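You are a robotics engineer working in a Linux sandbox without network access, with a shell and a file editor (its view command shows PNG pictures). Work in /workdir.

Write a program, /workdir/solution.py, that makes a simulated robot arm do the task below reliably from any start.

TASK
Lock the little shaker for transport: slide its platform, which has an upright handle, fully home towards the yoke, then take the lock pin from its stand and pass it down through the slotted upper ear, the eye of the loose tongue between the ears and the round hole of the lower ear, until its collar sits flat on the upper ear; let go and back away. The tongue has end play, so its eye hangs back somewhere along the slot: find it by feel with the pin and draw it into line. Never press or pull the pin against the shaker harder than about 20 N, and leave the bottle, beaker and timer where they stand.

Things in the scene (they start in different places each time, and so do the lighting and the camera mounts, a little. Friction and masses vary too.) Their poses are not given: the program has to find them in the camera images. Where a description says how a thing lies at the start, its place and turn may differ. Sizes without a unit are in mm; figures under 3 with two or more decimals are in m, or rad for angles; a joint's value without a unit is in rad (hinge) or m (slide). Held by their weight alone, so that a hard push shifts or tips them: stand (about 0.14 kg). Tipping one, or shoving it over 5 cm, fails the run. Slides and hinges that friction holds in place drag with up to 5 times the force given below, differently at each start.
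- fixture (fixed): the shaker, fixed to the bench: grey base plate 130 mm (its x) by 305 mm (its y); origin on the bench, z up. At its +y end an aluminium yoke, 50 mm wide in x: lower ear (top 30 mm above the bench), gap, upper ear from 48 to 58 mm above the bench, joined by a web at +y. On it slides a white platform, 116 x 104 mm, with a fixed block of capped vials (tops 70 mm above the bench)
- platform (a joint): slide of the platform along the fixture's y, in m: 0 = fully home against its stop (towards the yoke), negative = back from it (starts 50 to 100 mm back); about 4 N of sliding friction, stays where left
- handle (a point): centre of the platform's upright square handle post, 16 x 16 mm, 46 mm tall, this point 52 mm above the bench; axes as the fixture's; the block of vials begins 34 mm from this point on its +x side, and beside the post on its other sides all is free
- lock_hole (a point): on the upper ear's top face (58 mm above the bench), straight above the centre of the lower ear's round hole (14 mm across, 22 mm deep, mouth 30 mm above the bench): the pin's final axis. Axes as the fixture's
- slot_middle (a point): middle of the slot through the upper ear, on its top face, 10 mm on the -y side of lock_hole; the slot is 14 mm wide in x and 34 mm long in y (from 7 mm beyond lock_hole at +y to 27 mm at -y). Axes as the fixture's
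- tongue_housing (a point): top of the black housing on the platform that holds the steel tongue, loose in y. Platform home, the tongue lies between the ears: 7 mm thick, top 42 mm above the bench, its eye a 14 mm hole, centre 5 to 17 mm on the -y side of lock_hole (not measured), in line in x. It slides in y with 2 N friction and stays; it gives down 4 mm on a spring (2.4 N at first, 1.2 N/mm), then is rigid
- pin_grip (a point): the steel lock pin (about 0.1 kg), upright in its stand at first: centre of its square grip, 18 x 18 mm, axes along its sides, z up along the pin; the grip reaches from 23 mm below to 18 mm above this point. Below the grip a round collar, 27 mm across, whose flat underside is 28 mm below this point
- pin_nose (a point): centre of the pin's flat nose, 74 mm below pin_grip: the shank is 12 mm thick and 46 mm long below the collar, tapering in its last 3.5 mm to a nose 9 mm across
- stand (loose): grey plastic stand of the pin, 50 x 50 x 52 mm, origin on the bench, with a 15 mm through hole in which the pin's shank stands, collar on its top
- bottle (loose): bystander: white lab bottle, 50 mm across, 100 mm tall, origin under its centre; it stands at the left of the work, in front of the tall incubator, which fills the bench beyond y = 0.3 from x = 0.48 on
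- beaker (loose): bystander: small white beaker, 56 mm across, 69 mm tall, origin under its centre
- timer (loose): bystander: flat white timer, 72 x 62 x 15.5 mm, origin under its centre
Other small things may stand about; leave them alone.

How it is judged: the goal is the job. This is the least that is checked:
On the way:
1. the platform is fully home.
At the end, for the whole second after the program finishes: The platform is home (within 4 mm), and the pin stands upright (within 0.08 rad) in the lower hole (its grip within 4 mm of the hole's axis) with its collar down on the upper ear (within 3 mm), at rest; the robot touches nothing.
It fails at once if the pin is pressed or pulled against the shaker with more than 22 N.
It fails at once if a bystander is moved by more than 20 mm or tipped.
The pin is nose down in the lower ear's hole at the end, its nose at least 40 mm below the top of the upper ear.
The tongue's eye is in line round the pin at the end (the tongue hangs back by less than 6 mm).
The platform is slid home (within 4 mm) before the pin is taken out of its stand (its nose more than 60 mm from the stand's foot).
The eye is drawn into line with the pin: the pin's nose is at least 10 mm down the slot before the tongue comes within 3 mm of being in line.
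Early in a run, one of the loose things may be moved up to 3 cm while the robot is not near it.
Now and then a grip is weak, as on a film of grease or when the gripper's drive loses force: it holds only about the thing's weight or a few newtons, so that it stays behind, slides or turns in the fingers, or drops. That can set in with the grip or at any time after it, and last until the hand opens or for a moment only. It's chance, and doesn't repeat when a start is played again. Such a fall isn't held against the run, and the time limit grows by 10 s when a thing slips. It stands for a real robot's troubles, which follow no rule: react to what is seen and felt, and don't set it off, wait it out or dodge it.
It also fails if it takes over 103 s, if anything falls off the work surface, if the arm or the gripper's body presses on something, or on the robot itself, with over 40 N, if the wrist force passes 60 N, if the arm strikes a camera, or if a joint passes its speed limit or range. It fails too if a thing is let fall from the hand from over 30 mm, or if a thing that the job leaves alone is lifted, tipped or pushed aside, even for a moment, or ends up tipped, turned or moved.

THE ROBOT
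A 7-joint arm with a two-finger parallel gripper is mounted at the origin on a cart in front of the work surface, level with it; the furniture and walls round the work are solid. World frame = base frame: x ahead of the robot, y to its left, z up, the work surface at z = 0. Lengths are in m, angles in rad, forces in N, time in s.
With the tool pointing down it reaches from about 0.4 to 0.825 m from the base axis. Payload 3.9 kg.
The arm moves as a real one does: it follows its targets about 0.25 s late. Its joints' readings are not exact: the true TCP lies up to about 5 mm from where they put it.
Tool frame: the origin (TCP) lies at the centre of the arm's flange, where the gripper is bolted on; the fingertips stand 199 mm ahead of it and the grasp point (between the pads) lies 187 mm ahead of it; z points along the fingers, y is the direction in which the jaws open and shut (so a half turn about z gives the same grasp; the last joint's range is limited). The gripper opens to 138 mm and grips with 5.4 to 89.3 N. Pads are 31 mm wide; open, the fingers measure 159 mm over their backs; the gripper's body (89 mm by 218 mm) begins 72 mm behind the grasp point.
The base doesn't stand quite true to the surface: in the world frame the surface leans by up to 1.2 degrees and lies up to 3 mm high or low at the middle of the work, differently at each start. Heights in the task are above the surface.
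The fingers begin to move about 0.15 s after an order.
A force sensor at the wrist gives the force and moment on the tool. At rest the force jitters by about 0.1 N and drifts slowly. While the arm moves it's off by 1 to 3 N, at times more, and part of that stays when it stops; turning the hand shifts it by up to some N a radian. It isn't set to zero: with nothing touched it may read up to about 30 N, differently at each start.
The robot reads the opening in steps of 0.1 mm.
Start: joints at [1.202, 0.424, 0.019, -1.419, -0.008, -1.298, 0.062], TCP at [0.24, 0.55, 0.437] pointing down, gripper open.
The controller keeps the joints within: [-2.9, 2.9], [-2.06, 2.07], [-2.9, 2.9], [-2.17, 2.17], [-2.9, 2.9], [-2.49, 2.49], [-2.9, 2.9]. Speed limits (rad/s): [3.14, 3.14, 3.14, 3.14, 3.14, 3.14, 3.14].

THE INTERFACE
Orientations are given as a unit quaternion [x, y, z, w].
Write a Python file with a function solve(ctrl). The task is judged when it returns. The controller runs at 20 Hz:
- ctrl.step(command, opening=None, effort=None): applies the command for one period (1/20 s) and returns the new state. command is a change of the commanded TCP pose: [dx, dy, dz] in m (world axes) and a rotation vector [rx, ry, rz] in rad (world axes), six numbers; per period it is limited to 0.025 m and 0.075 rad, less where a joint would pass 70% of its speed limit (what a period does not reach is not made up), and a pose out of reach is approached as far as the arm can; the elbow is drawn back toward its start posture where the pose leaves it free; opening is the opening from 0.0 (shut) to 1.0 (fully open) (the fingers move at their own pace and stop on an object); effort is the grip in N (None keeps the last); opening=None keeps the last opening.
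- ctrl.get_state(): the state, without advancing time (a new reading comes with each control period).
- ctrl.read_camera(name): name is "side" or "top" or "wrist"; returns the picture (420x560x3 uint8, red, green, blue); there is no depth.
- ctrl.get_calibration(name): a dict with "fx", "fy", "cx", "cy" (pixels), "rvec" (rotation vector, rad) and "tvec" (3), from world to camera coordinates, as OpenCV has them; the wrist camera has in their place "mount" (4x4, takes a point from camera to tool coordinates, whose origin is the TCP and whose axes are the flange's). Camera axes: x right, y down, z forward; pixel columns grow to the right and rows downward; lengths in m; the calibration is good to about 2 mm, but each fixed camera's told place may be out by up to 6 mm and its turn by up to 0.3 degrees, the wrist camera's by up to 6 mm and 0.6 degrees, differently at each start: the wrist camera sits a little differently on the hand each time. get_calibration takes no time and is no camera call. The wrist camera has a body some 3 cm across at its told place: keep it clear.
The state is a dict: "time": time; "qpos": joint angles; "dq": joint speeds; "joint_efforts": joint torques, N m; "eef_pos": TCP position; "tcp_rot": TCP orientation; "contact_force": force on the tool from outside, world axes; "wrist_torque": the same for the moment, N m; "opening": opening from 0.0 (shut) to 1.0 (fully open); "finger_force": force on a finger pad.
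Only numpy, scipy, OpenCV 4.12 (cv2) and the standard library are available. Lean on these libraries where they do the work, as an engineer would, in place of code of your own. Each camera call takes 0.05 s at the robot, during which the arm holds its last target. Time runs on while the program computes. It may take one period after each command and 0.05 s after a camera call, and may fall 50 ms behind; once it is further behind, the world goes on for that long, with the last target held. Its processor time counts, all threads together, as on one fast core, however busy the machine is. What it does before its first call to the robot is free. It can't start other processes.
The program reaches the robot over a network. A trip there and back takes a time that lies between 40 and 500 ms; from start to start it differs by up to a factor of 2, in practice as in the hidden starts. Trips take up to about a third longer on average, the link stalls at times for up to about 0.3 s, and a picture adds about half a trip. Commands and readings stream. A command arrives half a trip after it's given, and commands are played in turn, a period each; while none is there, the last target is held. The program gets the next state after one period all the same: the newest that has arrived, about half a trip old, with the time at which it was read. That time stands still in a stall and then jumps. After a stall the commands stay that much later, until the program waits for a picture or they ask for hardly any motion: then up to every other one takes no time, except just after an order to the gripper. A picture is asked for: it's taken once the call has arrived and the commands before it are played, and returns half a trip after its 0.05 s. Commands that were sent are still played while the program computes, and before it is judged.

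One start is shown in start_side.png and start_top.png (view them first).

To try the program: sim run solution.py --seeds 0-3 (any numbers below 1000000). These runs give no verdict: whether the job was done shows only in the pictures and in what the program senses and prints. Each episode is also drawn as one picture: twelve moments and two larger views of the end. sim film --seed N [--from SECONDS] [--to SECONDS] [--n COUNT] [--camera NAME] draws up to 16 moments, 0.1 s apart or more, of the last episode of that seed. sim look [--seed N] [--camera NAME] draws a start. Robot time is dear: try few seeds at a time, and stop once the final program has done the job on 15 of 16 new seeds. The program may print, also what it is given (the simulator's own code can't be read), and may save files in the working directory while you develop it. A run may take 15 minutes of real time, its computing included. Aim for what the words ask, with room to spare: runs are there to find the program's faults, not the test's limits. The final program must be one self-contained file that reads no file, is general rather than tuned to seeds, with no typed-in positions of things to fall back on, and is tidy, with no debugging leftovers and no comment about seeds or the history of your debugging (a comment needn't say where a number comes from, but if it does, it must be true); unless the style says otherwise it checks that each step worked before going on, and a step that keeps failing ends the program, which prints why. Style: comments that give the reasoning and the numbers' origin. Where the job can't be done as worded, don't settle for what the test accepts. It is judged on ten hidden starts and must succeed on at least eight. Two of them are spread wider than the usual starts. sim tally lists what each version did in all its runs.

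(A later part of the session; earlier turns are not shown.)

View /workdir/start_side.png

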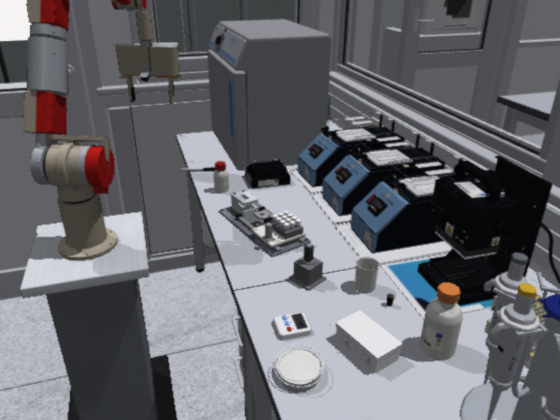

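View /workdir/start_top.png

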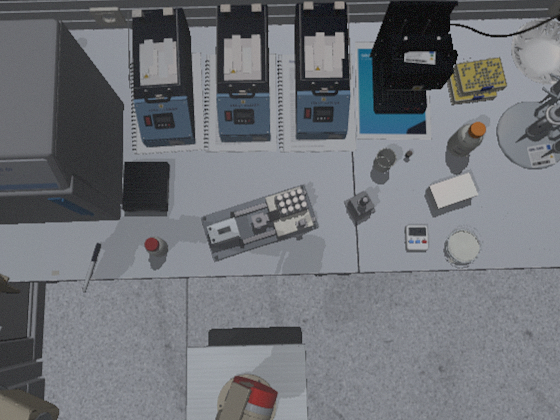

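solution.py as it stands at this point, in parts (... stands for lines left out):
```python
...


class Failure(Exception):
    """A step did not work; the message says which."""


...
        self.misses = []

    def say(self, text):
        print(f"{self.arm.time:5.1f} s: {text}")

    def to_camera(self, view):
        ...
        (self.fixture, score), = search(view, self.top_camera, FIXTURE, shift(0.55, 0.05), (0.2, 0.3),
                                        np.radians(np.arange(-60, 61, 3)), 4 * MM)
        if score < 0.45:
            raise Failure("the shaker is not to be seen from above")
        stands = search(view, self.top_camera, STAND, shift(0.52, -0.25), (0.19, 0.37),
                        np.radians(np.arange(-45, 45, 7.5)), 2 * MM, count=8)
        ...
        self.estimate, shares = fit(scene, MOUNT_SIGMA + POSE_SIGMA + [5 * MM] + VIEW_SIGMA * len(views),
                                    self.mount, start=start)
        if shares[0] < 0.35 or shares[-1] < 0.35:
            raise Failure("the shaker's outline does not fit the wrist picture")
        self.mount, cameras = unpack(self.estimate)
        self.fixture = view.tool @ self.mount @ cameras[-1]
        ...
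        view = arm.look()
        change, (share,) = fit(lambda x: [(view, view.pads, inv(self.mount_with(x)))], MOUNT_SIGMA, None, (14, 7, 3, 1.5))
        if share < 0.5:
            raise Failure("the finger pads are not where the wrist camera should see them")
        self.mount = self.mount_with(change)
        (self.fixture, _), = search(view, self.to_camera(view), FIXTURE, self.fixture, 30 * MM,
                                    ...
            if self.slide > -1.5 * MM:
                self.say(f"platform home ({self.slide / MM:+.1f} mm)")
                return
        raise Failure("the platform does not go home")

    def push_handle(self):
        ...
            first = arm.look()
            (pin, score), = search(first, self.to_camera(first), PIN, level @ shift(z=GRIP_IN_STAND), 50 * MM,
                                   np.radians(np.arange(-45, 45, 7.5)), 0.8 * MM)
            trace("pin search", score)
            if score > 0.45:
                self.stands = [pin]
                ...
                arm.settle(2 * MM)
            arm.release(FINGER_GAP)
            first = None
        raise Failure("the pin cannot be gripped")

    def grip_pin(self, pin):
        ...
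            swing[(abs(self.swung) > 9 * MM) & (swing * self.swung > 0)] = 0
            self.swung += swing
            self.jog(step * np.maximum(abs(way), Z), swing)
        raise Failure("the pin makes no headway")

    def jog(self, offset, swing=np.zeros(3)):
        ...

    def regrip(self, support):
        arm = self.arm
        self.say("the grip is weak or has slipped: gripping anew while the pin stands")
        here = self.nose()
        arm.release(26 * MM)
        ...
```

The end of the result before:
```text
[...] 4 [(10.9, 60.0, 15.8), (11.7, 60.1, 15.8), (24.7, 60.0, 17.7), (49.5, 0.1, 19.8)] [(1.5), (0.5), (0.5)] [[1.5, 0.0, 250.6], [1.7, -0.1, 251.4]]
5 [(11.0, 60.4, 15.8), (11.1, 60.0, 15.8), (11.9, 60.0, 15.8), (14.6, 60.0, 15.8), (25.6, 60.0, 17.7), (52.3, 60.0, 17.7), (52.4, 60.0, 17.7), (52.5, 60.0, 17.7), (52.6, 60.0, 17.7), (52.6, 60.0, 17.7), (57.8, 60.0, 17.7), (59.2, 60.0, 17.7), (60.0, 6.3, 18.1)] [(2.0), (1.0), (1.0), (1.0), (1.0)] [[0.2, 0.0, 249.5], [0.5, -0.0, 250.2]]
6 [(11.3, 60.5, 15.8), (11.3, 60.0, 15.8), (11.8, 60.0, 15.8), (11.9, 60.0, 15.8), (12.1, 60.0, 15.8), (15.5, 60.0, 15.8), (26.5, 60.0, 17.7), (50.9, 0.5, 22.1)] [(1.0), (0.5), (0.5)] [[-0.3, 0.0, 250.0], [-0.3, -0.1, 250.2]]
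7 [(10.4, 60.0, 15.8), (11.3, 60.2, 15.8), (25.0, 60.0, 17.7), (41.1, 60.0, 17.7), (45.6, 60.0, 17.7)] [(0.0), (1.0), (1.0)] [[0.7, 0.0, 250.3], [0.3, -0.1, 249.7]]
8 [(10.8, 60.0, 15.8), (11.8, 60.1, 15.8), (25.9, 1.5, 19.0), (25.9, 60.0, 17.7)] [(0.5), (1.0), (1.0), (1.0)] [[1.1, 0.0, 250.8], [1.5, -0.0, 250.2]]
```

```bash
cd /workdir; cp solution.py v1.py; cat > main.py <<'E'
"""Lock the shaker for transport: slide its platform home, then pin the tongue to the yoke.

The top camera only says roughly where the shaker and the pin's stand are.  Everything finer
comes from fitting edge models to wrist pictures, and the tongue's eye is found by feel.

Lengths are in m, except in the shape tables, which are in mm.  Sizes that the task does not
give were measured by fitting the shapes to close wrist pictures from several sides.
"""
import cv2
import numpy as np
from scipy.ndimage import map_coordinates
from scipy.optimize import least_squares
from scipy.spatial.transform import Rotation

inv, norm = np.linalg.inv, np.linalg.norm
X, Y, Z = np.eye(3)
MM = 1e-3

PERIOD = 0.05
FULL_OPENING = 138 * MM
GRASP_POINT = 187 * MM       # ahead of the flange
WRIST_TO_FLANGE = 144 * MM   # from a fit of flange positions to joint readings


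class Failure(Exception):
    """A step did not work; the message says which."""


class Dropped(Failure):
    """The pin has left the fingers."""


# ------------------------------------------------------------------ transforms

def pose(xyz=(0, 0, 0), rotvec=(0, 0, 0)):
    T = np.eye(4)
    T[:3, :3] = cv2.Rodrigues(np.array(rotvec, float))[0]
    T[:3, 3] = xyz
    return T


def shift(x=0.0, y=0.0, z=0.0, yaw=0.0):
    return pose((x, y, z), (0, 0, yaw))


def nudge(T, change):
    """T moved by a translation and a rotation vector in its own axes."""
    return T @ pose(change[:3], change[3:6])


def apply(T, points):
    return points @ T[:3, :3].T + T[:3, 3]


def rotvec_of(T):
    return Rotation.from_matrix(T[:3, :3]).as_rotvec()


def yaw_of(T):
    return np.arctan2(T[1, 0], T[0, 0])


def beyond(value, band):
    """The part of a value that lies outside a dead band."""
    return value - np.clip(value, -band, band)


DOWN = pose(rotvec=(np.pi, 0, 0))


def hand_at(frame, lean=0.0):
    """Flange pose with the grasp point at the frame's origin, fingers down, jaws along its y."""
    return frame @ pose(rotvec=lean * Y) @ DOWN @ shift(z=-GRASP_POINT)


# ------------------------------------------------------------------ shapes
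# An edge is sampled into rows of (point, direction along it, direction to its brighter side).
# Which side is brighter holds in sun and shade alike, while colours and levels do not.

BRIGHT, DARK = 1, -1


def line(a, b, bright_side, step=3.0):
    a, b = np.array(a, float), np.array(b, float)
    length = norm(b - a)
    count = max(2, round(length / step))
    points = a + np.outer((np.arange(count) + 0.5) / count, b - a)
    return np.c_[points * MM, np.tile(np.r_[(b - a) / length, bright_side], (count, 1))]


def rectangle(x0, x1, y0, y1, z, inside, step=3.0, corner=1.0):
    return np.vstack([line((x0, y0 + corner, z), (x0, y1 - corner, z), inside * X, step),
                      line((x1, y0 + corner, z), (x1, y1 - corner, z), -inside * X, step),
                      line((x0 + corner, y0, z), (x1 - corner, y0, z), inside * Y, step),
                      line((x0 + corner, y1, z), (x1 - corner, y1, z), -inside * Y, step)])


def square(half, z, inside, step=3.0, corner=1.0):
    return rectangle(-half, half, -half, half, z, inside, step, corner)


def circle(x, y, z, radius, inside, count=16):
    angle = np.arange(count) * 2 * np.pi / count
    out = np.c_[np.cos(angle), np.sin(angle), np.zeros(count)]
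    return np.c_[((x, y, z) + radius * out) * MM, np.cross(Z, out), -inside * out]


class Shape:
    """Edges of a thing, and boxes (x0, x1, y0, y1, z0, z1) that hide what lies behind them."""

    def __init__(self, edges, boxes=()):
        edges = np.vstack(edges)
        self.points, self.along, self.bright = edges[:, :3], edges[:, 3:6], edges[:, 6:]
        self.boxes = np.array(boxes, float).reshape(-1, 3, 2) * MM

    def hides(self, eye, points):
        t = (self.boxes - eye[:, None]) / ((points - eye)[:, None, :, None] + 1e-12)
        enter, leave = t.min(3).max(2), t.max(3).min(2)
        return ((enter < leave) & (leave > 0) & (enter < 0.995)).any(1)


# The shaker, with its origin on the bench under the lock hole: upper ear, slot, base plate, bolts.
FIXTURE = Shape([rectangle(-25, 25, -46, 32, 58, BRIGHT, 2.5),
                 rectangle(-7, 7, -27, 7, 58, DARK, 2.5),
                 rectangle(-65, 65, -260, 45, 5.2, DARK, 8, 4)]
                + [circle(x, 25, 59.7, 3.9, DARK) for x in (-16, 16)]
                + [circle(x, y, 9.5, 5, DARK, 12) for x in (-57, 57) for y in (-249.7, 34.6)],
                [(-24, 24, -45, 31, 0, 56)])
FIXTURE_MIDDLE = -107 * MM
# The platform when home: its outline and the vials' caps; the vials and the housing hide.
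PLATFORM = Shape([rectangle(-58, 58, -151.6, -47.6, 23.8, BRIGHT, 5, 3)]
                 + [circle(-0.8 + 18.9 * i, -83.7 - 18.7 * j, 70, 6.9, BRIGHT, 10)
                    for i in range(3) for j in range(4)],
                 [(-10, 48, -150, -74, 20, 55), (-12, 12, -62, -36, 20, 48)])
HANDLE = np.array([-46, -120.3, 52]) * MM
# The pin, origin in its grip: steel disc on top, the dark grip's two ends, collar.
PIN_DISC = circle(0, 0, 19.5, 6.3, BRIGHT, 24)
PIN = Shape([PIN_DISC, square(8.9, 16.5, DARK, 1.5, 2.5), square(8.9, -20.5, DARK, 1.5, 2.5),
             circle(0, 0, -23, 13.2, BRIGHT, 32)], [(-8.5, 8.5, -8.5, 8.5, -20, 16)])
NOSE = -74 * MM * Z
# What shows of it between the fingers; the shank's end shows only against the bright ear.
HELD_EDGES = [PIN_DISC, line((-8.9, -6, 16.5), (-8.9, 6, 16.5), -X, 2),
              line((8.9, -6, -20.5), (8.9, 6, -20.5), X, 1)]
HELD_PIN = Shape(HELD_EDGES)
HELD_PIN_AND_NOSE = Shape(HELD_EDGES + [circle(0, 0, -70.5, 6, DARK, 40)[np.arange(-6, 7)]])
# The stand as the top camera sees it: foot, top, and the disc of the pin in it.
STAND = Shape([square(33, 2.6, DARK, 3, 2), square(25, 52, DARK, 4),
               circle(0, 0, 99.5, 6.3, BRIGHT, 24)], [(-24, 24, -24, 24, 0, 51)])
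GRIP_IN_STAND = (52 + 28) * MM
GRIP_WHEN_LOCKED = (58 + 28) * MM


def hand_shapes(opening):
    """The black pads' outline in tool axes, and the same with the boxes that block the view."""
    edges, boxes = [], [(-45, 45, -110, 110, 0, 116)]
    for side in (-1, 1):
        face = side * opening / MM / 2
        back = face + 3 * side
        edges += [line((-12, face, 196.5), (12, face, 196.5), Z, 2),
                  line((-14, face, 155), (-14, face, 193), -X),
                  line((14, back, 152), (14, back, 193), X),
                  line((-6, back, 148), (12, back, 148), -Z, 2)]
        boxes += [(-17, 17, *sorted((face - side, face + 14 * side)), 110, 200),
                  (-17, 17, *sorted((face, face + 24 * side)), 110, 165)]
    return Shape(edges), Shape(edges, boxes)


# ------------------------------------------------------------------ vision

class View:
    """A picture, with the tool pose and the opening at the time."""

    def __init__(self, image, calib, tool, opening):
        self.grey = cv2.GaussianBlur(image.astype(np.float32).mean(2), (0, 0), 0.6)
        self.log = np.log(self.grey + 10)   # shade scales brightness, so it only offsets the log
        self.K = np.array([[calib["fx"], 0, calib["cx"]], [0, calib["fy"], calib["cy"]], [0, 0, 1]])
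        self.tool = tool
        self.pads, self.hand = hand_shapes(opening)

    def pixels(self, points):
        return points @ self.K[:2].T / points[..., 2:]

    def edge_field(self, to_camera, z, half, cell):
        """Gradients on a grid in the plane z, capped so that a hard shadow cannot outvote a shape."""
        grid = np.array([[cell, 0, -half[0] * cell], [0, cell, -half[1] * cell], [0, 0, z], [0, 0, 1]])
        flat = cv2.warpPerspective(self.log, self.K @ to_camera[:3] @ grid, tuple(2 * half + 1),
                                   flags=cv2.INTER_LINEAR | cv2.WARP_INVERSE_MAP,
                                   borderMode=cv2.BORDER_REPLICATE)
        slope = np.dstack([cv2.Sobel(flat, -1, 1, 0), cv2.Sobel(flat, -1, 0, 1)]) / 4
        return slope / np.sqrt((slope ** 2).sum(2, keepdims=True) + 0.12 ** 2)


def sample(image, at):
    return map_coordinates(image, (at[..., 1], at[..., 0]), order=1, mode="nearest")


def search(view, world_to_camera, shape, frame, reach, degrees, cell, count=1):
    """Best places for a shape slid (within reach) and turned in a frame's plane: [(pose, score)].

    Each height of the shape is matched in a picture flattened at that height, which takes care
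    of parallax.  A score of 1 means that every edge is there.
    """
    to_camera, yaws = world_to_camera @ frame, np.radians(degrees)
    seen = ~shape.hides(inv(to_camera)[:3, 3], shape.points)
    points, bright = shape.points[seen], shape.bright[seen]
    reach = np.ceil(np.broadcast_to(reach, 2) / cell).astype(int)
    margin = int(norm(points[:, :2], axis=1).max() / cell) + 2
    fields = {z: view.edge_field(to_camera, z, reach + margin, cell) for z in np.unique(points[:, 2])}
    scores = []
    for yaw in yaws:
        turn = shift(yaw=yaw)[:2, :2]
        cells = np.round(points[:, :2] @ turn.T / cell).astype(int) + margin
        total = 0
        for z, field in fields.items():
            layer = points[:, 2] == z
            low, high = cells[layer].min(0), cells[layer].max(0) + 1
            template = np.zeros((*(high - low)[::-1], 2), np.float32)
            np.add.at(template, tuple((cells[layer] - low).T[::-1]), bright[layer, :2] @ turn.T)
            window = field[low[1]:high[1] + 2 * reach[1], low[0]:high[0] + 2 * reach[0]]
            total = total + cv2.matchTemplate(window, template, cv2.TM_CCORR)
        scores.append(total / len(points))
    best, which = np.max(scores, 0), np.argmax(scores, 0)
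    found = []
    for _ in range(count):
        _, score, _, (column, row) = cv2.minMaxLoc(best)
        offset = (np.array([column, row]) - reach) * cell
        found.append((frame @ shift(*offset, yaw=yaws[which[row, column]]), score))
        cv2.circle(best, (column, row), int(40 * MM / cell), -1, -1)   # the next must lie elsewhere
    return found


def rate(view, shape, to_cameras):
    """How well (up to 1) the shape's edges show in the picture, for each of many poses."""
    to_cameras = np.array(to_cameras)

    def level(points):
        in_camera = points @ to_cameras[:, :3, :3].transpose(0, 2, 1) + to_cameras[:, None, :3, 3]
        return sample(view.log, view.pixels(in_camera))

    across = 0.8 * MM * shape.bright
    return np.tanh((level(shape.points + across) - level(shape.points - across)) / 0.3).mean(1)


def find_edges(view, shape, to_camera, reach, mount):
    """Look across each visible edge point, up to reach pixels, for a step of the right sign.

    Returns the points that found one, where, the image normals, and how many were visible.
    With a mount given, points behind the hand are left out.
    """
    in_camera = apply(to_camera, shape.points)
    at = view.pixels(in_camera)
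    along, bright = (view.pixels(in_camera + 1e-4 * d @ to_camera[:3, :3].T) - at
                     for d in (shape.along, shape.bright))
    along /= norm(along, axis=1, keepdims=True)
    normal = along[:, ::-1] * (1, -1)
    normal *= np.sign((normal * bright).sum(1, keepdims=True))
    seen = ((at > 3) & (at < np.array(view.grey.shape[::-1]) - 4)).all(1)
    seen &= ~shape.hides(inv(to_camera)[:3, 3], shape.points)
    if mount is not None and shape is not view.pads:
        seen &= ~view.hand.hides(mount[:3, 3], apply(mount, in_camera))
    points, at, along, normal = shape.points[seen], at[seen], along[seen], normal[seen]

    # Profiles in quarter pixels, averaged over three pixels along the edge against noise.
    offsets = np.arange(-reach - 1, reach + 1.01, 0.25)
    centres = at[:, None] + offsets[:, None] * normal[:, None]
    profile = np.mean([sample(view.grey, centres + k * along[:, None]) for k in (-1, 0, 1)], 0)
    slope = profile[:, 6:] - profile[:, :-6]
    contrast = (2 * slope / (profile[:, 6:] + profile[:, :-6] + 20))[:, 1:-1]
    offsets = offsets[4:-4]
    before, mid, after = slope[:, :-2], slope[:, 1:-1], slope[:, 2:]
    peak = (mid >= before) & (mid > after) & (contrast > 0.05) & (mid > 3)
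    merit = peak * np.minimum(contrast, 0.25) * np.exp(-0.5 * (offsets / reach) ** 2)
    found = np.flatnonzero(merit.max(1) > 0)
    best = merit.argmax(1)[found]
    a, b, c = before[found, best], mid[found, best], after[found, best]
    offset = offsets[best] + 0.125 * (a - c) / (a - 2 * b + c)   # the parabola's top
    return points[found], at[found] + offset[:, None] * normal[found], normal[found], len(points)


def fit(scene, sigma, mount=None, reaches=(4, 2.5, 1.5), start=0.0):
    """Fit parameters, believed zero to within sigma, so that shapes lie on the pictures' edges.

    scene(parameters) lists (view, shape, shape-to-camera).  Returns the parameters and, for each
    entry, the share of its visible edge points that ended within a pixel of an edge.
    """
    sigma = np.array(sigma, float)
    x = start / sigma

    def errors(x):
        return [((view.pixels(apply(to_camera, points)) - target) * normal).sum(1)
                for (view, _, to_camera), (points, target, normal, _) in zip(scene(x * sigma), matches)]

    def residuals(x, scale):
        # Cauchy loss on the edges only (shadows give false ones); an edge is good to about 0.7 px.
        e = np.concatenate(errors(x)) / scale
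        return np.r_[np.sign(e) * np.sqrt(np.log1p(e * e)) * scale / 0.7, x]

    for reach in reaches:
        matches = [find_edges(*entry, reach, mount) for entry in scene(x * sigma)]
        x = least_squares(residuals, x, args=(reach / 3,), method="lm", ftol=1e-3,
                          max_nfev=6 * (len(x) + 1)).x
    shares = [(abs(e) < 1).sum() / max(match[3], 20) for e, match in zip(errors(x), matches)]
    trace("fit", scene(x * sigma), x * sigma, shares, mount)
    return x * sigma, shares


# ------------------------------------------------------------------ arm

class Arm:
    """Keeps track of the commanded pose and of the link's delay."""

    def __init__(self, ctrl):
        self.ctrl = ctrl
        self.state = ctrl.get_state()
        self.target = self.tool
        self.fresh = True   # False while the link stalls
        self.trips = []

    @property
    def time(self):
        return self.state["time"]

    @property
    def tool(self):
        return pose(self.state["eef_pos"], Rotation.from_quat(self.state["tcp_rot"]).as_rotvec())

    @property
    def opening(self):
        return self.state["opening"] * FULL_OPENING

    @property
    def delay(self):
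        """From giving a command to reading its effect: a trip plus the arm's lag."""
        return np.clip(np.median(self.trips), 0.05, 0.7) + 0.23

    def step(self, target=None, **gripper):
        target = self.target if target is None else target
        change = np.r_[target[:3, 3] - self.target[:3, 3], rotvec_of(target @ inv(self.target))]
        before = self.time
        self.state = self.ctrl.step(change, **gripper)
        self.target, self.fresh = target, self.time > before

    def move(self, *goals, speed=0.35, accel=0.9):
        """Go through the goals in smooth straight legs, which overlap a little to round corners."""
        legs, start, end = [], self.target, 0.0
        for goal in goals:
            travel, turn = goal[:3, 3] - start[:3, 3], rotvec_of(goal @ inv(start))
            length = max(norm(travel), 0.3 * norm(turn))
            # The ramp 3u^2 - 2u^3 peaks at 1.5 in slope and at 6 in curvature.
            duration = max(1.5 * length / speed, np.sqrt(6 * length / accel), 2 * PERIOD)
            begin = end - 0.3 * min(duration, legs[-1][1]) if legs else 0.0
            legs.append((begin, duration, travel, turn))
            start, end = goal, begin + duration
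        start = self.target
        for t in np.arange(PERIOD, end + PERIOD, PERIOD):
            target = start.copy()
            for begin, duration, travel, turn in legs:
                u = np.clip((t - begin) / duration, 0, 1)
                u = u * u * (3 - 2 * u)
                target[:3, 3] += u * travel
                target[:3, :3] = pose(rotvec=u * turn)[:3, :3] @ target[:3, :3]
            self.step(target)

    def move_by(self, offset, **pace):
        self.move(pose(offset) @ self.target, **pace)

    def settle(self, tolerance):
        """Wait until the last command has had its effect and the fingers have stopped moving."""
        begin, track = self.time, []
        while self.time < begin + 2.5:
            self.step()
            if self.fresh:
                track.append(apply(self.tool, 0.25 * Z))
            if self.time > begin + self.delay and len(track) > 3 and norm(track[-1] - track[-4]) < tolerance:
                return

    def rest(self):
        """Come to a stand in free air; the commanded pose drifts by some mm, so take it anew."""
        self.settle(0.25 * MM)
        self.target = self.tool

    def force(self):
        readings = []
        for _ in range(4):
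            self.step()
            readings.append(self.state["contact_force"])
        return np.mean(readings, 0)

    def await_fingers(self, far_enough):
        begin, widths = self.time, []
        while self.time < begin + 3:
            self.step()
            if self.fresh:
                widths.append(self.opening)
            if far_enough(self.opening) and len(widths) > 2 and np.ptp(widths[-3:]) < 0.25 * MM:
                return

    def grip(self, effort):
        """Close on a thing and return its width."""
        wide = self.opening
        self.step(opening=0.0, effort=effort)
        self.await_fingers(lambda now: now < wide - 3 * MM)
        return self.opening

    def release(self, width):
        self.step(opening=width / FULL_OPENING)
        self.await_fingers(lambda now: now > width - 2 * MM)
        if self.opening < width - 2 * MM:
            raise Failure("the fingers do not open")

    def look(self, camera="wrist"):
        before = self.time
        image = self.ctrl.read_camera(camera)
        self.state = self.ctrl.get_state()
        self.trips.append((self.time - before - PERIOD) / 1.5)   # a picture takes a trip and a half
        return View(image, self.ctrl.get_calibration(camera), self.tool, self.opening)


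# ------------------------------------------------------------------ where things are

# Spreads for the fits.  Mount (place, turn, focal length): half the stated limits.  Shaker: what
# the coarse search and the bench's lean leave open.  Picture: scatter of the arm's readings.
MOUNT_SIGMA = [3 * MM] * 3 + [0.005] * 3 + [0.004]
SHAKER_SIGMA = [10 * MM] * 3 + [0.015, 0.015, 0.05]
PICTURE_SIGMA = [0.4 * MM] * 3 + [0.001] * 3
GOOD_FIT = 0.35   # share of edge points; true fits give 0.5 and more


class Scene:
    """Estimates of the wrist camera's mount, the shaker's pose and its platform's slide."""

    def __init__(self, ctrl):
        self.mount = self.told_mount = np.array(ctrl.get_calibration("wrist")["mount"])
        top = ctrl.get_calibration("top")
        self.top_camera = pose(top["tvec"], top["rvec"])
        self.fixture = self.first_guess = self.estimate = self.slide = None
        self.stands, self.views = [], []

    def to_camera(self, view):
        return inv(view.tool @ self.mount)

    def mount_with(self, change):
        return nudge(self.told_mount, change) @ np.diag([1 - change[6], 1 - change[6], 1, 1])

    def on_fixture(self, point):
        return apply(inv(self.fixture), point)

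    def survey(self, view):
        """Search the bench within the arm's reach for the shaker, and list likely stands."""
        (self.fixture, score), = search(view, self.top_camera, FIXTURE, shift(0.55, 0.05), (0.2, 0.3),
                                        np.arange(-60, 61, 3), 4 * MM)
        if score < 0.45:   # the shaker scores about 0.75, clutter about 0.3
            raise Failure("the shaker is not to be seen from above")
        # The search stops short of the incubator, so that going to look is always safe.
        places = search(view, self.top_camera, STAND, shift(0.52, -0.25), (0.19, 0.37),
                        np.arange(-45, 45, 7.5), 2 * MM, count=8)
        self.stands = [place for place, _ in places   # but not those on the shaker's plate
                       if (abs(self.on_fixture(place[:3, 3])[:2] - (0, FIXTURE_MIDDLE)) > (0.075, 0.165)).any()]

    def first_look(self, view):
        """Correct the mount by the open fingers, whose place is known, then find the shaker."""
        change, (share,) = fit(lambda x: [(view, view.pads, inv(self.mount_with(x)))], MOUNT_SIGMA,
                               reaches=(14, 7, 3, 1.5))
        if share < GOOD_FIT:
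            raise Failure("the finger pads are not where the wrist camera should see them")
        self.mount = self.mount_with(change)
        (self.fixture, _), = search(view, self.to_camera(view), FIXTURE, self.fixture, 30 * MM,
                                    np.arange(-4, 5), 2 * MM)
        self.first_guess, self.estimate = self.fixture, np.r_[change, np.zeros(7)]
        self.add_look(view)

    def add_look(self, view):
        """Refit mount and shaker to all pictures so far, and the slide to this one."""
        (platform, _), = search(view, self.to_camera(view), PLATFORM, self.fixture @ shift(y=-60 * MM),
                                (2 * MM, 70 * MM), [0], 1 * MM)
        slide = self.on_fixture(platform[:3, 3])[1]
        views = self.views + [view]

        def unpack(x):   # mount 7, shaker 6, slide 1, then 6 for each picture
            mount, fixture = self.mount_with(x[:7]), nudge(self.first_guess, x[7:13])
            return mount, [inv(nudge(v.tool, error) @ mount) @ fixture
                           for v, error in zip(views, x[14:].reshape(-1, 6))]

        def scene(x):
            mount, cameras = unpack(x)
            return ([(view, PLATFORM, cameras[-1] @ shift(y=slide + x[13])),
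                     (views[0], views[0].pads, inv(mount))]
                    + [(v, FIXTURE, camera) for v, camera in zip(views, cameras)])

        start = np.r_[self.estimate[:13], 0, self.estimate[14:], np.zeros(6)]
        x, shares = fit(scene, MOUNT_SIGMA + SHAKER_SIGMA + [5 * MM] + PICTURE_SIGMA * len(views),
                        self.mount, start=start)
        if min(shares[0], shares[-1]) < GOOD_FIT:
            raise Failure("the shaker's outline does not fit the wrist picture")
        self.views, self.estimate, self.slide = views, x, slide + x[13]
        self.mount, cameras = unpack(x)
        # The pose as this picture has it, so that the arm's error hereabouts cancels.
        self.fixture = view.tool @ self.mount @ cameras[-1]

    def level_at(self, place):
        """A frame on the bench under a place, square to the world's x."""
        return self.fixture @ shift(*self.on_fixture(place[:3, 3])[:2], yaw=-yaw_of(self.fixture))

    def find_pin(self, view, place, height, reach):
        """The upright pin near a place, turned by whichever quarter turn is least, or None."""
        (pin, score), = search(view, self.to_camera(view), PIN, self.level_at(place) @ shift(z=height),
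                               reach, np.arange(-45, 45, 7.5), 0.8 * MM)
        trace("pin search", score)
        return self.fit_pin([view], pin) if score > PIN_SEEN else None

    def fit_pin(self, views, pin):
        x, shares = fit(lambda x: [(v, PIN, self.to_camera(v) @ nudge(pin, x)) for v in views],
                        [5 * MM, 5 * MM, 3 * MM, 0.003, 0.003, 0.15], self.mount)
        return nudge(pin, x) if shares[-1] > GOOD_FIT else None

    def slid_by(self, view, held):
        """How far the pin has slid down in the fingers from the pose held (in tool axes)."""
        slides = np.arange(-36, 37, 0.5) * MM
        scores = rate(view, HELD_PIN, [inv(self.mount) @ held @ shift(z=-s) for s in slides])
        trace("slid", scores.max(), slides[scores.argmax()] * 1e3)
        return slides[scores.argmax()]

    def fit_held_pin(self, view, held):
        """The pin's pose in the fingers, where it can slide in x and z and turn about y."""
        to_camera = inv(self.mount)
        slips = np.array([(x * MM, 0, z * MM, 0, turn, 0) for x in range(-4, 5) for z in range(-34, 7)
                          for turn in np.arange(-8, 9) * 0.025])
        scores = rate(view, HELD_PIN_AND_NOSE, [to_camera @ nudge(held, slip) for slip in slips])
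        # One picture tells depth poorly, so among like scores prefer the least slip, and sliding
        # down, which gravity brings about, to the other ways.
        guess = nudge(held, slips[np.argmax(scores - abs(slips) @ (0.06 / MM, 0, 0.01 / MM, 0, 2.5, 0))])
        x, (share,) = fit(lambda x: [(view, HELD_PIN_AND_NOSE, to_camera @ guess @ pose(x[:3], x[3] * Y))],
                          [1 * MM, 0.5 * MM, 1 * MM, 0.008], reaches=(3, 1.5))
        if share < GOOD_FIT:
            raise Failure("the pin cannot be made out in the fingers")
        trace("before", apply(held, NOSE) * 1e3)
        trace("held", scores.max(), apply(guess @ pose(x[:3], x[3] * Y), NOSE) * 1e3)
        return guess @ pose(x[:3], x[3] * Y)


# ------------------------------------------------------------------ the job

PIN_SEEN = 0.45
FINGER_GAP = 42 * MM   # 12 mm to spare on each side of the pin, and still clear of the vials
GRIP_FORCE = 60
# Gripped this low, the pads' tips end 2.5 mm above the collar: the pin is held over most of its
# grip against the tongue's drag, and the collar keeps it from sliding far up.
GRIP_DEPTH = 11 * MM
SLIP = 4.5 * MM        # a picture of the held pin tells a slide to about 2 mm
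# Force per travel against a rigid stop, along the shaker's x, y, z: the upper end of what touches
# showed.  The travel that is still under way when a touch is read must fit into the budget.
STIFFNESS = np.array([2.5, 2.0, 9.0]) / MM
FORCE_BUDGET = 16
# Heights of the nose above the bench.
TONGUE_TOP, LOWER_EAR_TOP, SEATED = 42 * MM, 30 * MM, 12 * MM
IN_EYE = 33.5 * MM     # the pressed tongue is rigid at 38 mm, so only the eye lets the nose get here
HOVER = 96 * MM        # clears the upper ear even if the pin has all but slid out of the fingers


class Job:
    def __init__(self, ctrl):
        self.arm, self.scene = Arm(ctrl), Scene(ctrl)
        self.held = None      # the pin's pose in tool axes
        self.zero = None      # the force reading with the pin hanging free
        self.swung = None     # how far the wrist has been swung from upright, at the nose
        self.misses = []      # places along the slot where the nose met the tongue

    def say(self, text):
        print(f"{self.arm.time:5.1f} s: {text}")

    def run(self):
        self.find_shaker()
        self.slide_home()
        for _ in range(3):
            self.take_pin()
            try:
                self.find_eye()
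                self.draw_and_seat()
                break
            except Dropped:
                self.say("the pin has dropped: looking for it")
                self.arm.release(FINGER_GAP)
                self.arm.move_by(Z * max(0.33 - self.arm.tool[2, 3], 0))
        else:
            raise Failure("the pin keeps dropping")
        self.let_go()

    # ---- the platform

    def find_shaker(self):
        arm, scene = self.arm, self.scene
        scene.survey(arm.look("top"))
        # Pass the incubator on the robot's side.  The hand stays turned for this first picture,
        # because pictures from different sides tell the mount's error from the shaker's place.
        aisle = hand_at(shift(0.33, 0.27, 0.25, yaw=0.9))
        middle = scene.fixture @ shift(y=-0.09, z=0.2, yaw=0.75 - yaw_of(scene.fixture))
        arm.move(aisle, hand_at(middle @ shift(x=-0.03)), speed=0.45)
        arm.rest()
        scene.first_look(arm.look())

    def at_handle(self, slide, height):
        fixture = self.scene.fixture
        # Pointing down, the arm comes no nearer than 0.4 m; leaning the hand keeps the wrist out.
        radius = min(norm(apply(fixture, HANDLE + back * Y)[:2]) for back in (0, -0.1))
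        return hand_at(fixture @ shift(HANDLE[0], HANDLE[1] + slide, height),
                       lean=np.clip((0.43 - radius) / 0.25, 0, 0.3))

    def slide_of(self, tool):
        return self.scene.on_fixture(apply(tool, GRASP_POINT * Z))[1] - HANDLE[1]

    def slide_home(self):
        """The jaws close along the slide, so they push with their faces and need no friction."""
        arm, scene = self.arm, self.scene
        arm.step(opening=FINGER_GAP / FULL_OPENING)
        arm.move(self.at_handle(scene.slide, 110 * MM))
        arm.rest()
        scene.add_look(arm.look())
        for _ in range(4):
            self.say(f"the platform is {-scene.slide / MM:.1f} mm back")
            arm.move(self.at_handle(scene.slide, 58 * MM), speed=0.15)
            arm.settle(0.8 * MM)
            if abs(arm.grip(GRIP_FORCE) - 16 * MM) < 3 * MM:
                self.push_handle()
            arm.release(FINGER_GAP)
            arm.move(self.at_handle(self.slide_of(arm.tool), 125 * MM), speed=0.25)
            arm.rest()
            scene.add_look(arm.look())
            if scene.slide > -1.2 * MM:
                self.say(f"the platform is home ({scene.slide / MM:+.1f} mm)")
                return
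        raise Failure("the platform does not go home")

    def push_handle(self):
        """Push, ever slower, until the force rises with no more headway: that is the stop."""
        arm, way = self.arm, self.scene.fixture[:3, 1]
        zero, begin, speed, history = arm.force(), arm.time, 0.0, []
        while arm.time < begin + 10:
            load, now = (zero - arm.state["contact_force"]) @ way, self.slide_of(arm.tool)
            history.append((now, load))
            trace("handle", arm.time, now, load)
            then, load_then = history[max(0, len(history) - 6)]
            at_stop = now > -3 * MM and now - then < 0.5 * MM and load > load_then + 1.5
            lost = arm.opening > 22 * MM or now > 6 * MM   # the jaws were forced open
            if at_stop or lost or load > 30:               # friction is 20 N at most
                break
            speed = min(speed + 0.2 * PERIOD, np.clip(-now / (2 * arm.delay + 0.35), 0.008, 0.06))
            arm.step(pose(way * speed * PERIOD * arm.fresh) @ arm.target)
        # Take the load off, or the arm would spring forward as the jaws open.
        arm.move_by(way * (self.slide_of(arm.tool) - self.slide_of(arm.target)))

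    # ---- fetching the pin

    def find_pin(self):
        """Visit the likely stands; leaves the hand just above the pin and returns the pin's pose."""
        arm, scene = self.arm, self.scene
        for stand in scene.stands[:4]:
            # From straight above, the grip's turn shows best.  The stand may have been moved 3 cm.
            arm.move(hand_at(scene.level_at(stand) @ shift(-60 * MM, 16 * MM, 150 * MM)))
            arm.rest()
            first = arm.look()
            pin = scene.find_pin(first, stand, GRIP_IN_STAND, 50 * MM)
            if pin is not None:
                scene.stands = [pin, pin]   # one more look, should the next picture not agree
                pin = scene.fit_pin([first, self.look_from_above(pin)], pin)
            if pin is not None:
                return pin
        raise Failure("the pin is not to be found upright in its stand")

    def look_from_above(self, pin):
        self.arm.move(hand_at(pin @ shift(z=45 * MM)))
        self.arm.rest()
        return self.arm.look()

    def take_pin(self):
        arm, scene = self.arm, self.scene
        pin = self.find_pin()
        for _ in range(4):
            up = pin[:3, 2]
            arm.move(hand_at(pin @ shift(z=-GRIP_DEPTH)), speed=0.12)
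            arm.settle(0.5 * MM)
            if abs(arm.grip(GRIP_FORCE) - 18 * MM) < 1.5 * MM:
                # The jaws centre and square the pin in y; the rest stays as it stood.
                placed = inv(arm.tool) @ pin
                self.held = pose(placed[:3, 3] * (1, 0, 1), Y * np.arctan2(-placed[0, 2], -placed[2, 2])) @ DOWN
                # See that it comes along while the stand still guides it.
                arm.move_by(25 * MM * up, speed=0.1, accel=0.5)
                arm.settle(2 * MM)
                slid = scene.slid_by(arm.look(), self.held) if self.holds_pin() else 25 * MM
                if slid < SLIP and not self.grip_is_weak():
                    arm.move_by(85 * MM * up, speed=0.2, accel=0.5)
                    self.say("the pin is out of its stand")
                    return
                arm.move_by(-np.clip(23 * MM - slid, 0, 23 * MM) * up, speed=0.05)
                arm.settle(2 * MM)
            self.say("the grip on the pin is poor: gripping anew")
            arm.release(FINGER_GAP)
            pin = scene.fit_pin([self.look_from_above(pin)], pin)
            if pin is None:
                pin = self.find_pin()
        raise Failure("the pin cannot be gripped")

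    def holds_pin(self):
        return self.arm.opening > 12 * MM

    def grip_is_weak(self):
        return self.arm.state["finger_force"] < 0.7 * GRIP_FORCE

    def grip_is_shallow(self):
        return self.held[2, 3] > GRASP_POINT - GRIP_DEPTH + SLIP

    # ---- moving the pin by feel; places and forces are in the shaker's axes

    def nose(self):
        return self.scene.on_fixture(apply(self.arm.tool @ self.held, NOSE))

    def nose_at(self, x, y, z):
        return self.scene.fixture @ pose(np.array([x, y, z]) - NOSE) @ inv(self.held)

    def jog(self, offset, swing=(0, 0, 0)):
        """One period: shift the hand by offset, and move the nose by swing by turning at the wrist."""
        target, axes = self.arm.target, self.scene.fixture[:3, :3]
        wrist = apply(target, -WRIST_TO_FLANGE * Z)
        lever = apply(target @ self.held, NOSE) - wrist
        turn = np.cross(lever, axes @ swing) / (lever @ lever)
        self.arm.step(pose(wrist + axes @ offset, turn) @ pose(-wrist) @ target)

    def steer(self, aim, way, done, patience, fastest=10 * MM):
        """Advance along way, keeping to aim across it, until done(nose, load); returns both.

        The big joints stick until their target is some mm away, and small shifts then even move
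        the nose the wrong way.  So sideways errors are taken out at the wrist, which runs freely;
        9 mm of that, the most allowed, tilts the pin by only 0.023 rad.
        """
        arm, delay = self.arm, self.arm.delay
        deadline, across = arm.time + patience, 1 - abs(way)
        while arm.time < deadline:
            load = self.scene.fixture[:3, :3].T @ (arm.state["contact_force"] - self.zero)
            now = self.nose()
            trace("feel", arm.time, now, self.scene.on_fixture(apply(arm.target @ self.held, NOSE)), load, arm.opening, arm.state["finger_force"])
            if not self.holds_pin():
                raise Dropped
            if done(now, load):
                return now, load
            pace = min(0.6 * max((aim - now) @ way, 0) / delay + 1.5 * MM, fastest)
            if way.any() and load @ way < 2:   # backing out of a load needs no such care
                pace = min(pace, max(FORCE_BUDGET - norm(load), 0) / (STIFFNESS @ abs(way)) / delay)
            # Once the slot or the eye guides the pin, leave it its play and only yield to force.
            slack = np.array([0.8 * (now[2] < 53 * MM), 2.0 * (now[2] < 36.5 * MM), 1.5]) * MM
            error = beyond(aim - now, slack) + 1.5 * beyond(load, 2.5) / STIFFNESS
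            correction = np.clip(0.5 * error / delay, -5 * MM, 5 * MM) * across
            step = (way * pace + correction) * PERIOD * arm.fresh   # nothing blind in a stall
            swing = step * across * (1, 1, 0)
            swing[(abs(self.swung) > 9 * MM) & (swing * self.swung > 0)] = 0
            self.swung += swing
            self.jog(step * np.maximum(abs(way), Z), swing)
        raise Failure("the pin makes no headway")

    def lower(self, y, height, overrun=0.0):
        """Feel downward; returns where the nose stopped and whether something stopped it."""
        def blocked(load):   # above the tongue spring's 2.4 N and the rubbing on a wall
            return load[2] > 4.5 + 0.3 * norm(load[:2]) or norm(load) > FORCE_BUDGET - 2

        stop, load = self.steer(np.array([0, y, height]), -Z,
                                lambda now, load: blocked(load) or now[2] < height - overrun, 30)
        if blocked(load):
            self.jog(3 * MM * Z)   # call back the travel that is still under way
        # The height means little if the pin has slid in the fingers.
        slid = self.scene.slid_by(self.arm.look(), self.held)
        if abs(slid) > SLIP:
            self.say(f"the pin has slid {slid / MM:.0f} mm in the fingers")
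            self.held = self.held @ shift(z=-slid)
            stop[2] -= slid
        return stop, blocked(load)

    def regrip(self, support):
        """Let the pin stand at a height, caged by the fingers, and grip it at full depth again."""
        self.say("the grip is weak or has slipped: gripping anew")
        place = self.nose()[:2]
        self.arm.release(26 * MM)
        self.held[2, 3] = GRASP_POINT - GRIP_DEPTH
        self.steer(np.r_[place, support + 2 * MM], -Z,
                   lambda now, load: now[2] < support + 3 * MM or load[2] > 4, 15)
        self.arm.grip(GRIP_FORCE)
        self.held[2, 3] += self.nose()[2] - support

    # ---- locking

    def next_probe(self):
        """The likeliest place of the eye, given the misses; the 9 mm nose finds it within 2.5 mm."""
        eye = np.arange(-17, -4.9, 0.25) * MM
        belief = np.ones(len(eye))
        for y in self.misses:
            belief[abs(eye - y) < 2.3 * MM] *= 0.1
        capture = np.exp(-((eye[:, None] - eye) / (2.3 * MM)) ** 2)
        return eye[np.argmax(capture @ belief)]

    def approach_slot(self):
        """Measure pin and shaker in one picture, so that the camera's errors cancel; then line up."""
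        arm, scene = self.arm, self.scene
        lookout = (4 * MM, -36 * MM)   # the nose shows against the plain part of the ear
        arm.move(self.nose_at(*lookout, 115 * MM), self.nose_at(*lookout, HOVER), speed=0.3, accel=0.6)
        arm.rest()
        view = arm.look()
        if not self.holds_pin():
            raise Dropped
        hover = self.nose()[2]
        scene.add_look(view)
        held, self.held = self.held, scene.fit_held_pin(view, self.held)
        y = self.next_probe()
        arm.move(self.nose_at(0, y, hover - 6 * MM), self.nose_at(0, y, 66 * MM), speed=0.12, accel=0.6)
        arm.settle(1 * MM)
        self.zero, self.swung = arm.force(), np.zeros(3)
        return y

    def find_eye(self):
        """Dab the tongue along the slot until the nose sinks in.

        Sliding on the tongue could drag it along, as its friction may be as low as 2 N.
        """
        y = self.approach_slot()
        for _ in range(9):
            stop, blocked = self.lower(y, IN_EYE)
            if stop[2] < IN_EYE + 1.5 * MM:
                self.say(f"the eye is at {stop[1] / MM:.1f} mm")
                return
            if stop[2] > TONGUE_TOP + 5 * MM:
                self.say("the pin missed the slot: looking again")
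                self.jog(5 * MM * Z)
                self.arm.move_by(25 * MM * self.scene.fixture[:3, 2], speed=0.05)
                y = self.approach_slot()
            elif self.grip_is_shallow():
                self.regrip(TONGUE_TOP)
            elif blocked:
                self.say(f"felt the tongue at {stop[1] / MM:.1f} mm")
                self.misses.append(stop[1])
                y = self.next_probe()
                self.hop(stop, y)
        raise Failure("the tongue's eye is not to be felt")

    def hop(self, stop, y):
        """Lift the nose off the tongue, which springs up after it, and move along the slot."""
        self.jog(4.5 * MM * Z)   # about what it takes to break the joints loose upward
        clear = stop[2] + 5.5 * MM
        self.steer(np.r_[stop[:2], clear], Z,
                   lambda now, load: now[2] > clear - 3 * MM and load[2] < 2, 8, fastest=2.5 * MM)
        begin = self.arm.time
        self.steer(np.array([0, y, clear]), 0 * Z,
                   lambda now, load: abs(now[1] - y) < 1.5 * MM or self.arm.time > begin + 3, 6)

    def draw_and_seat(self):
        """Draw the eye over the lower hole and go down; if the hole is missed, draw further."""
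        for y in (0, 1.5 * MM, 3 * MM):
            if self.grip_is_weak() or self.grip_is_shallow():
                self.regrip(LOWER_EAR_TOP)
            # The tongue drags with 10 N at most, so more than that is the slot's end.
            aim = np.array([0, y + 1 * MM, IN_EYE - 0.5 * MM])
            self.steer(aim, Y, lambda now, load: now[1] > y or norm(load) > 13, 12)
            self.jog(-2 * MM * Y)
            self.steer(aim - 3 * MM * Y, -Y, lambda now, load: load[1] > -5, 8)
            stop, blocked = self.lower(0, SEATED, overrun=6 * MM)
            if stop[2] < SEATED + 2.5 * MM:
                self.say(f"the collar is down (nose {(58 * MM - stop[2]) / MM:.1f} mm below the ear's top)")
                return
            self.say(f"the nose stopped {stop[2] / MM:.1f} mm above the bench: drawing again")
        raise Failure("the pin does not go down into the lower ear")

    def let_go(self):
        arm, scene = self.arm, self.scene
        arm.release(FINGER_GAP)
        arm.move_by(60 * MM * scene.fixture[:3, 2], speed=0.2)
        arm.rest()
        pin = scene.find_pin(arm.look(), scene.fixture, GRIP_WHEN_LOCKED, 3 * MM)
        if pin is None:
            raise Failure("the pin is not seen standing in the lock hole")
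        self.say(f"locked: the pin stands {norm(scene.on_fixture(pin[:3, 3])[:2]) / MM:.1f} mm from the hole's axis")


def solve(ctrl):
    job = Job(ctrl)
    try:
        job.run()
    except Failure as failure:
        job.say(f"stopped: {failure}")
E
cat > t5.py <<'E'
import pickle,sys,time,numpy as np,main as M
from main import *
np.set_printoptions(precision=2,suppress=True,linewidth=200)
TR=[];M.trace=lambda *a:TR.append(a)
def tool(s): return pose(s['eef_pos'],Rotation.from_quat(s['tcp_rot']).as_rotvec())
rng=np.random.default_rng(0)
for sd in range(1,9):
    L,S,T=pickle.load(open(f'd/s{sd}.pkl','rb'))
    class C:
        def get_calibration(s,n): return [x[3] for x in S if x[0]==n][0]
    V=[View(x[1],x[3],tool(x[2]),x[2]['opening']*.138) for x in S];sc=Scene(C())
    sc.survey(V[0]);sc.first_look(V[1]);sc.add_look(V[2]);sc.add_look(V[3])
    p=sc.find_pin(V[4],sc.stands[0],GRIP_IN_STAND,.05);a=[t[1] for t in TR if t[0]=='pin search'][-1]
    neg=[]
    for dx in(-.06,0,.06,.12):
      for dy in (-.12,-.06,0,.06,.12):
        if max(abs(dx),abs(dy))>.1: neg.append(search(V[4],sc.to_camera(V[4]),PIN,sc.level_at(pose((dx,dy,0))@p)@shift(z=.08),.04,np.arange(-45,45,15),.8*MM)[0][1])
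    sc.add_look(V[7]);h=[t for t in T if t[1]=='before'][0];held=pose(h[2]*MM,Y*h[3]*MM)@DOWN
    t0=time.process_time();n0=apply(sc.fit_held_pin(V[7],held),NOSE);t0=time.process_time()-t0;E=[]
    for sl in [(0,0,-2,0),(0,0,-4,0),(0,0,10,0),(0,0,25,0),(0,0,0,.05),(0,0,0,-.1),(2,0,5,.05),(-2,0,0,0),(1,0,15,-.04)]:
        try:E.append(((apply(sc.fit_held_pin(V[7],held@pose(np.array(sl[:3])*MM,Y*sl[3])),NOSE)-n0)*1e3)[[0,2]].round(1).tolist())
        except Failure:E.append(None)
    q=sc.find_pin(V[-1],sc.fixture,GRIP_WHEN_LOCKED,.003);b=[t[1] for t in TR if t[0]=='pin search'][-1]
    print(sd,'pin %.2f neg %.2f final %.2f t %.2f'%(a,max(neg),b,t0),None if q is None else sc.on_fixture(q[:3,3])*1e3,(n0-apply(held,NOSE))*1e3,E)
E
OMP_NUM_THREADS=1 python3 t5.py
```

```text
1 pin 0.66 neg 0.35 final 0.54 t 0.22 [ 0.21  0.88 85.06] [-0.19 -0.11 -0.36] [[0.0, 0.0], [0.0, 0.0], [0.0, 0.0], [0.0, 0.0], [0.0, -0.5], [-0.0, 0.0], [0.5, -2.2], [-0.3, 1.1], [0.4, -1.5]]
2 pin 0.69 neg 0.31 final 0.57 t 0.23 [-1.58  0.33 83.77] [-0.39 -0.17  0.28] [[-0.0, -0.0], [-0.0, -0.0], [-0.0, -0.0], [0.0, 0.0], [0.2, -1.0], [0.1, -0.4], [0.8, -2.9], [-0.8, 2.2], [0.6, -1.9]]
3 pin 0.48 neg 0.23 final 0.51 t 0.22 [-0.17  0.09 85.67] [ 0.57  0.   -0.63] [[0.0, 0.0], [0.0, 0.0], [0.0, 0.0], [0.0, 0.0], [-0.0, 0.0], [-0.0, 0.0], [0.4, -2.3], [-0.4, 1.3], [0.3, -1.4]]
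4 pin 0.81 neg 0.35 final 0.58 t 0.24 [-1.47  1.17 83.68] [-0.11 -0.19  1.68] [[0.0, 0.0], [0.0, 0.0], [0.0, 0.0], [0.0, 0.0], [-0.0, 0.0], [0.0, -0.0], [0.6, -3.1], [-0.6, 2.2], [0.5, -2.1]]
5 pin 0.77 neg 0.28 final 0.60 t 0.23 [-1.49 -0.28 84.74] [ 0.08 -0.13  1.62] [[0.0, 0.0], [0.0, 0.0], [0.0, 0.0], [0.0, 0.0], [-0.0, 0.0], [0.0, -0.1], [0.6, -3.0], [-0.6, 2.0], [0.5, -2.0]]
6 pin 0.74 neg 0.27 final 0.65 t 0.21 [-0.58  1.25 84.76] [-0.13 -0.21  0.57] [[0.0, 0.0], [0.0, 0.0], [0.0, 0.0], [0.0, 0.0], [0.0, -0.0], [0.0, -0.0], [0.7, -2.7], [-0.6, 1.9], [0.5, -1.9]]
7 pin 0.65 neg 0.30 final 0.58 t 0.19 [-0.82  1.34 83.59] [-0.39 -0.15 -0.63] [[0.0, 0.0], [0.0, 0.0], [0.0, 0.0], [0.0, 0.0], [0.0, -0.5], [0.0, -0.0], [0.5, -2.2], [-0.8, 2.4], [0.5, -1.8]]
8 pin 0.86 neg 0.35 final 0.51 t 0.23 [-0.7   0.95 84.36] [ 0.49 -0.04 -0.59] [[0.0, 0.0], [0.0, 0.0], [0.0, 0.0], [0.0, 0.0], [0.0, -0.0], [0.0, -0.0], [0.7, -2.8], [-0.2, 0.8], [0.5, -1.9]]
```

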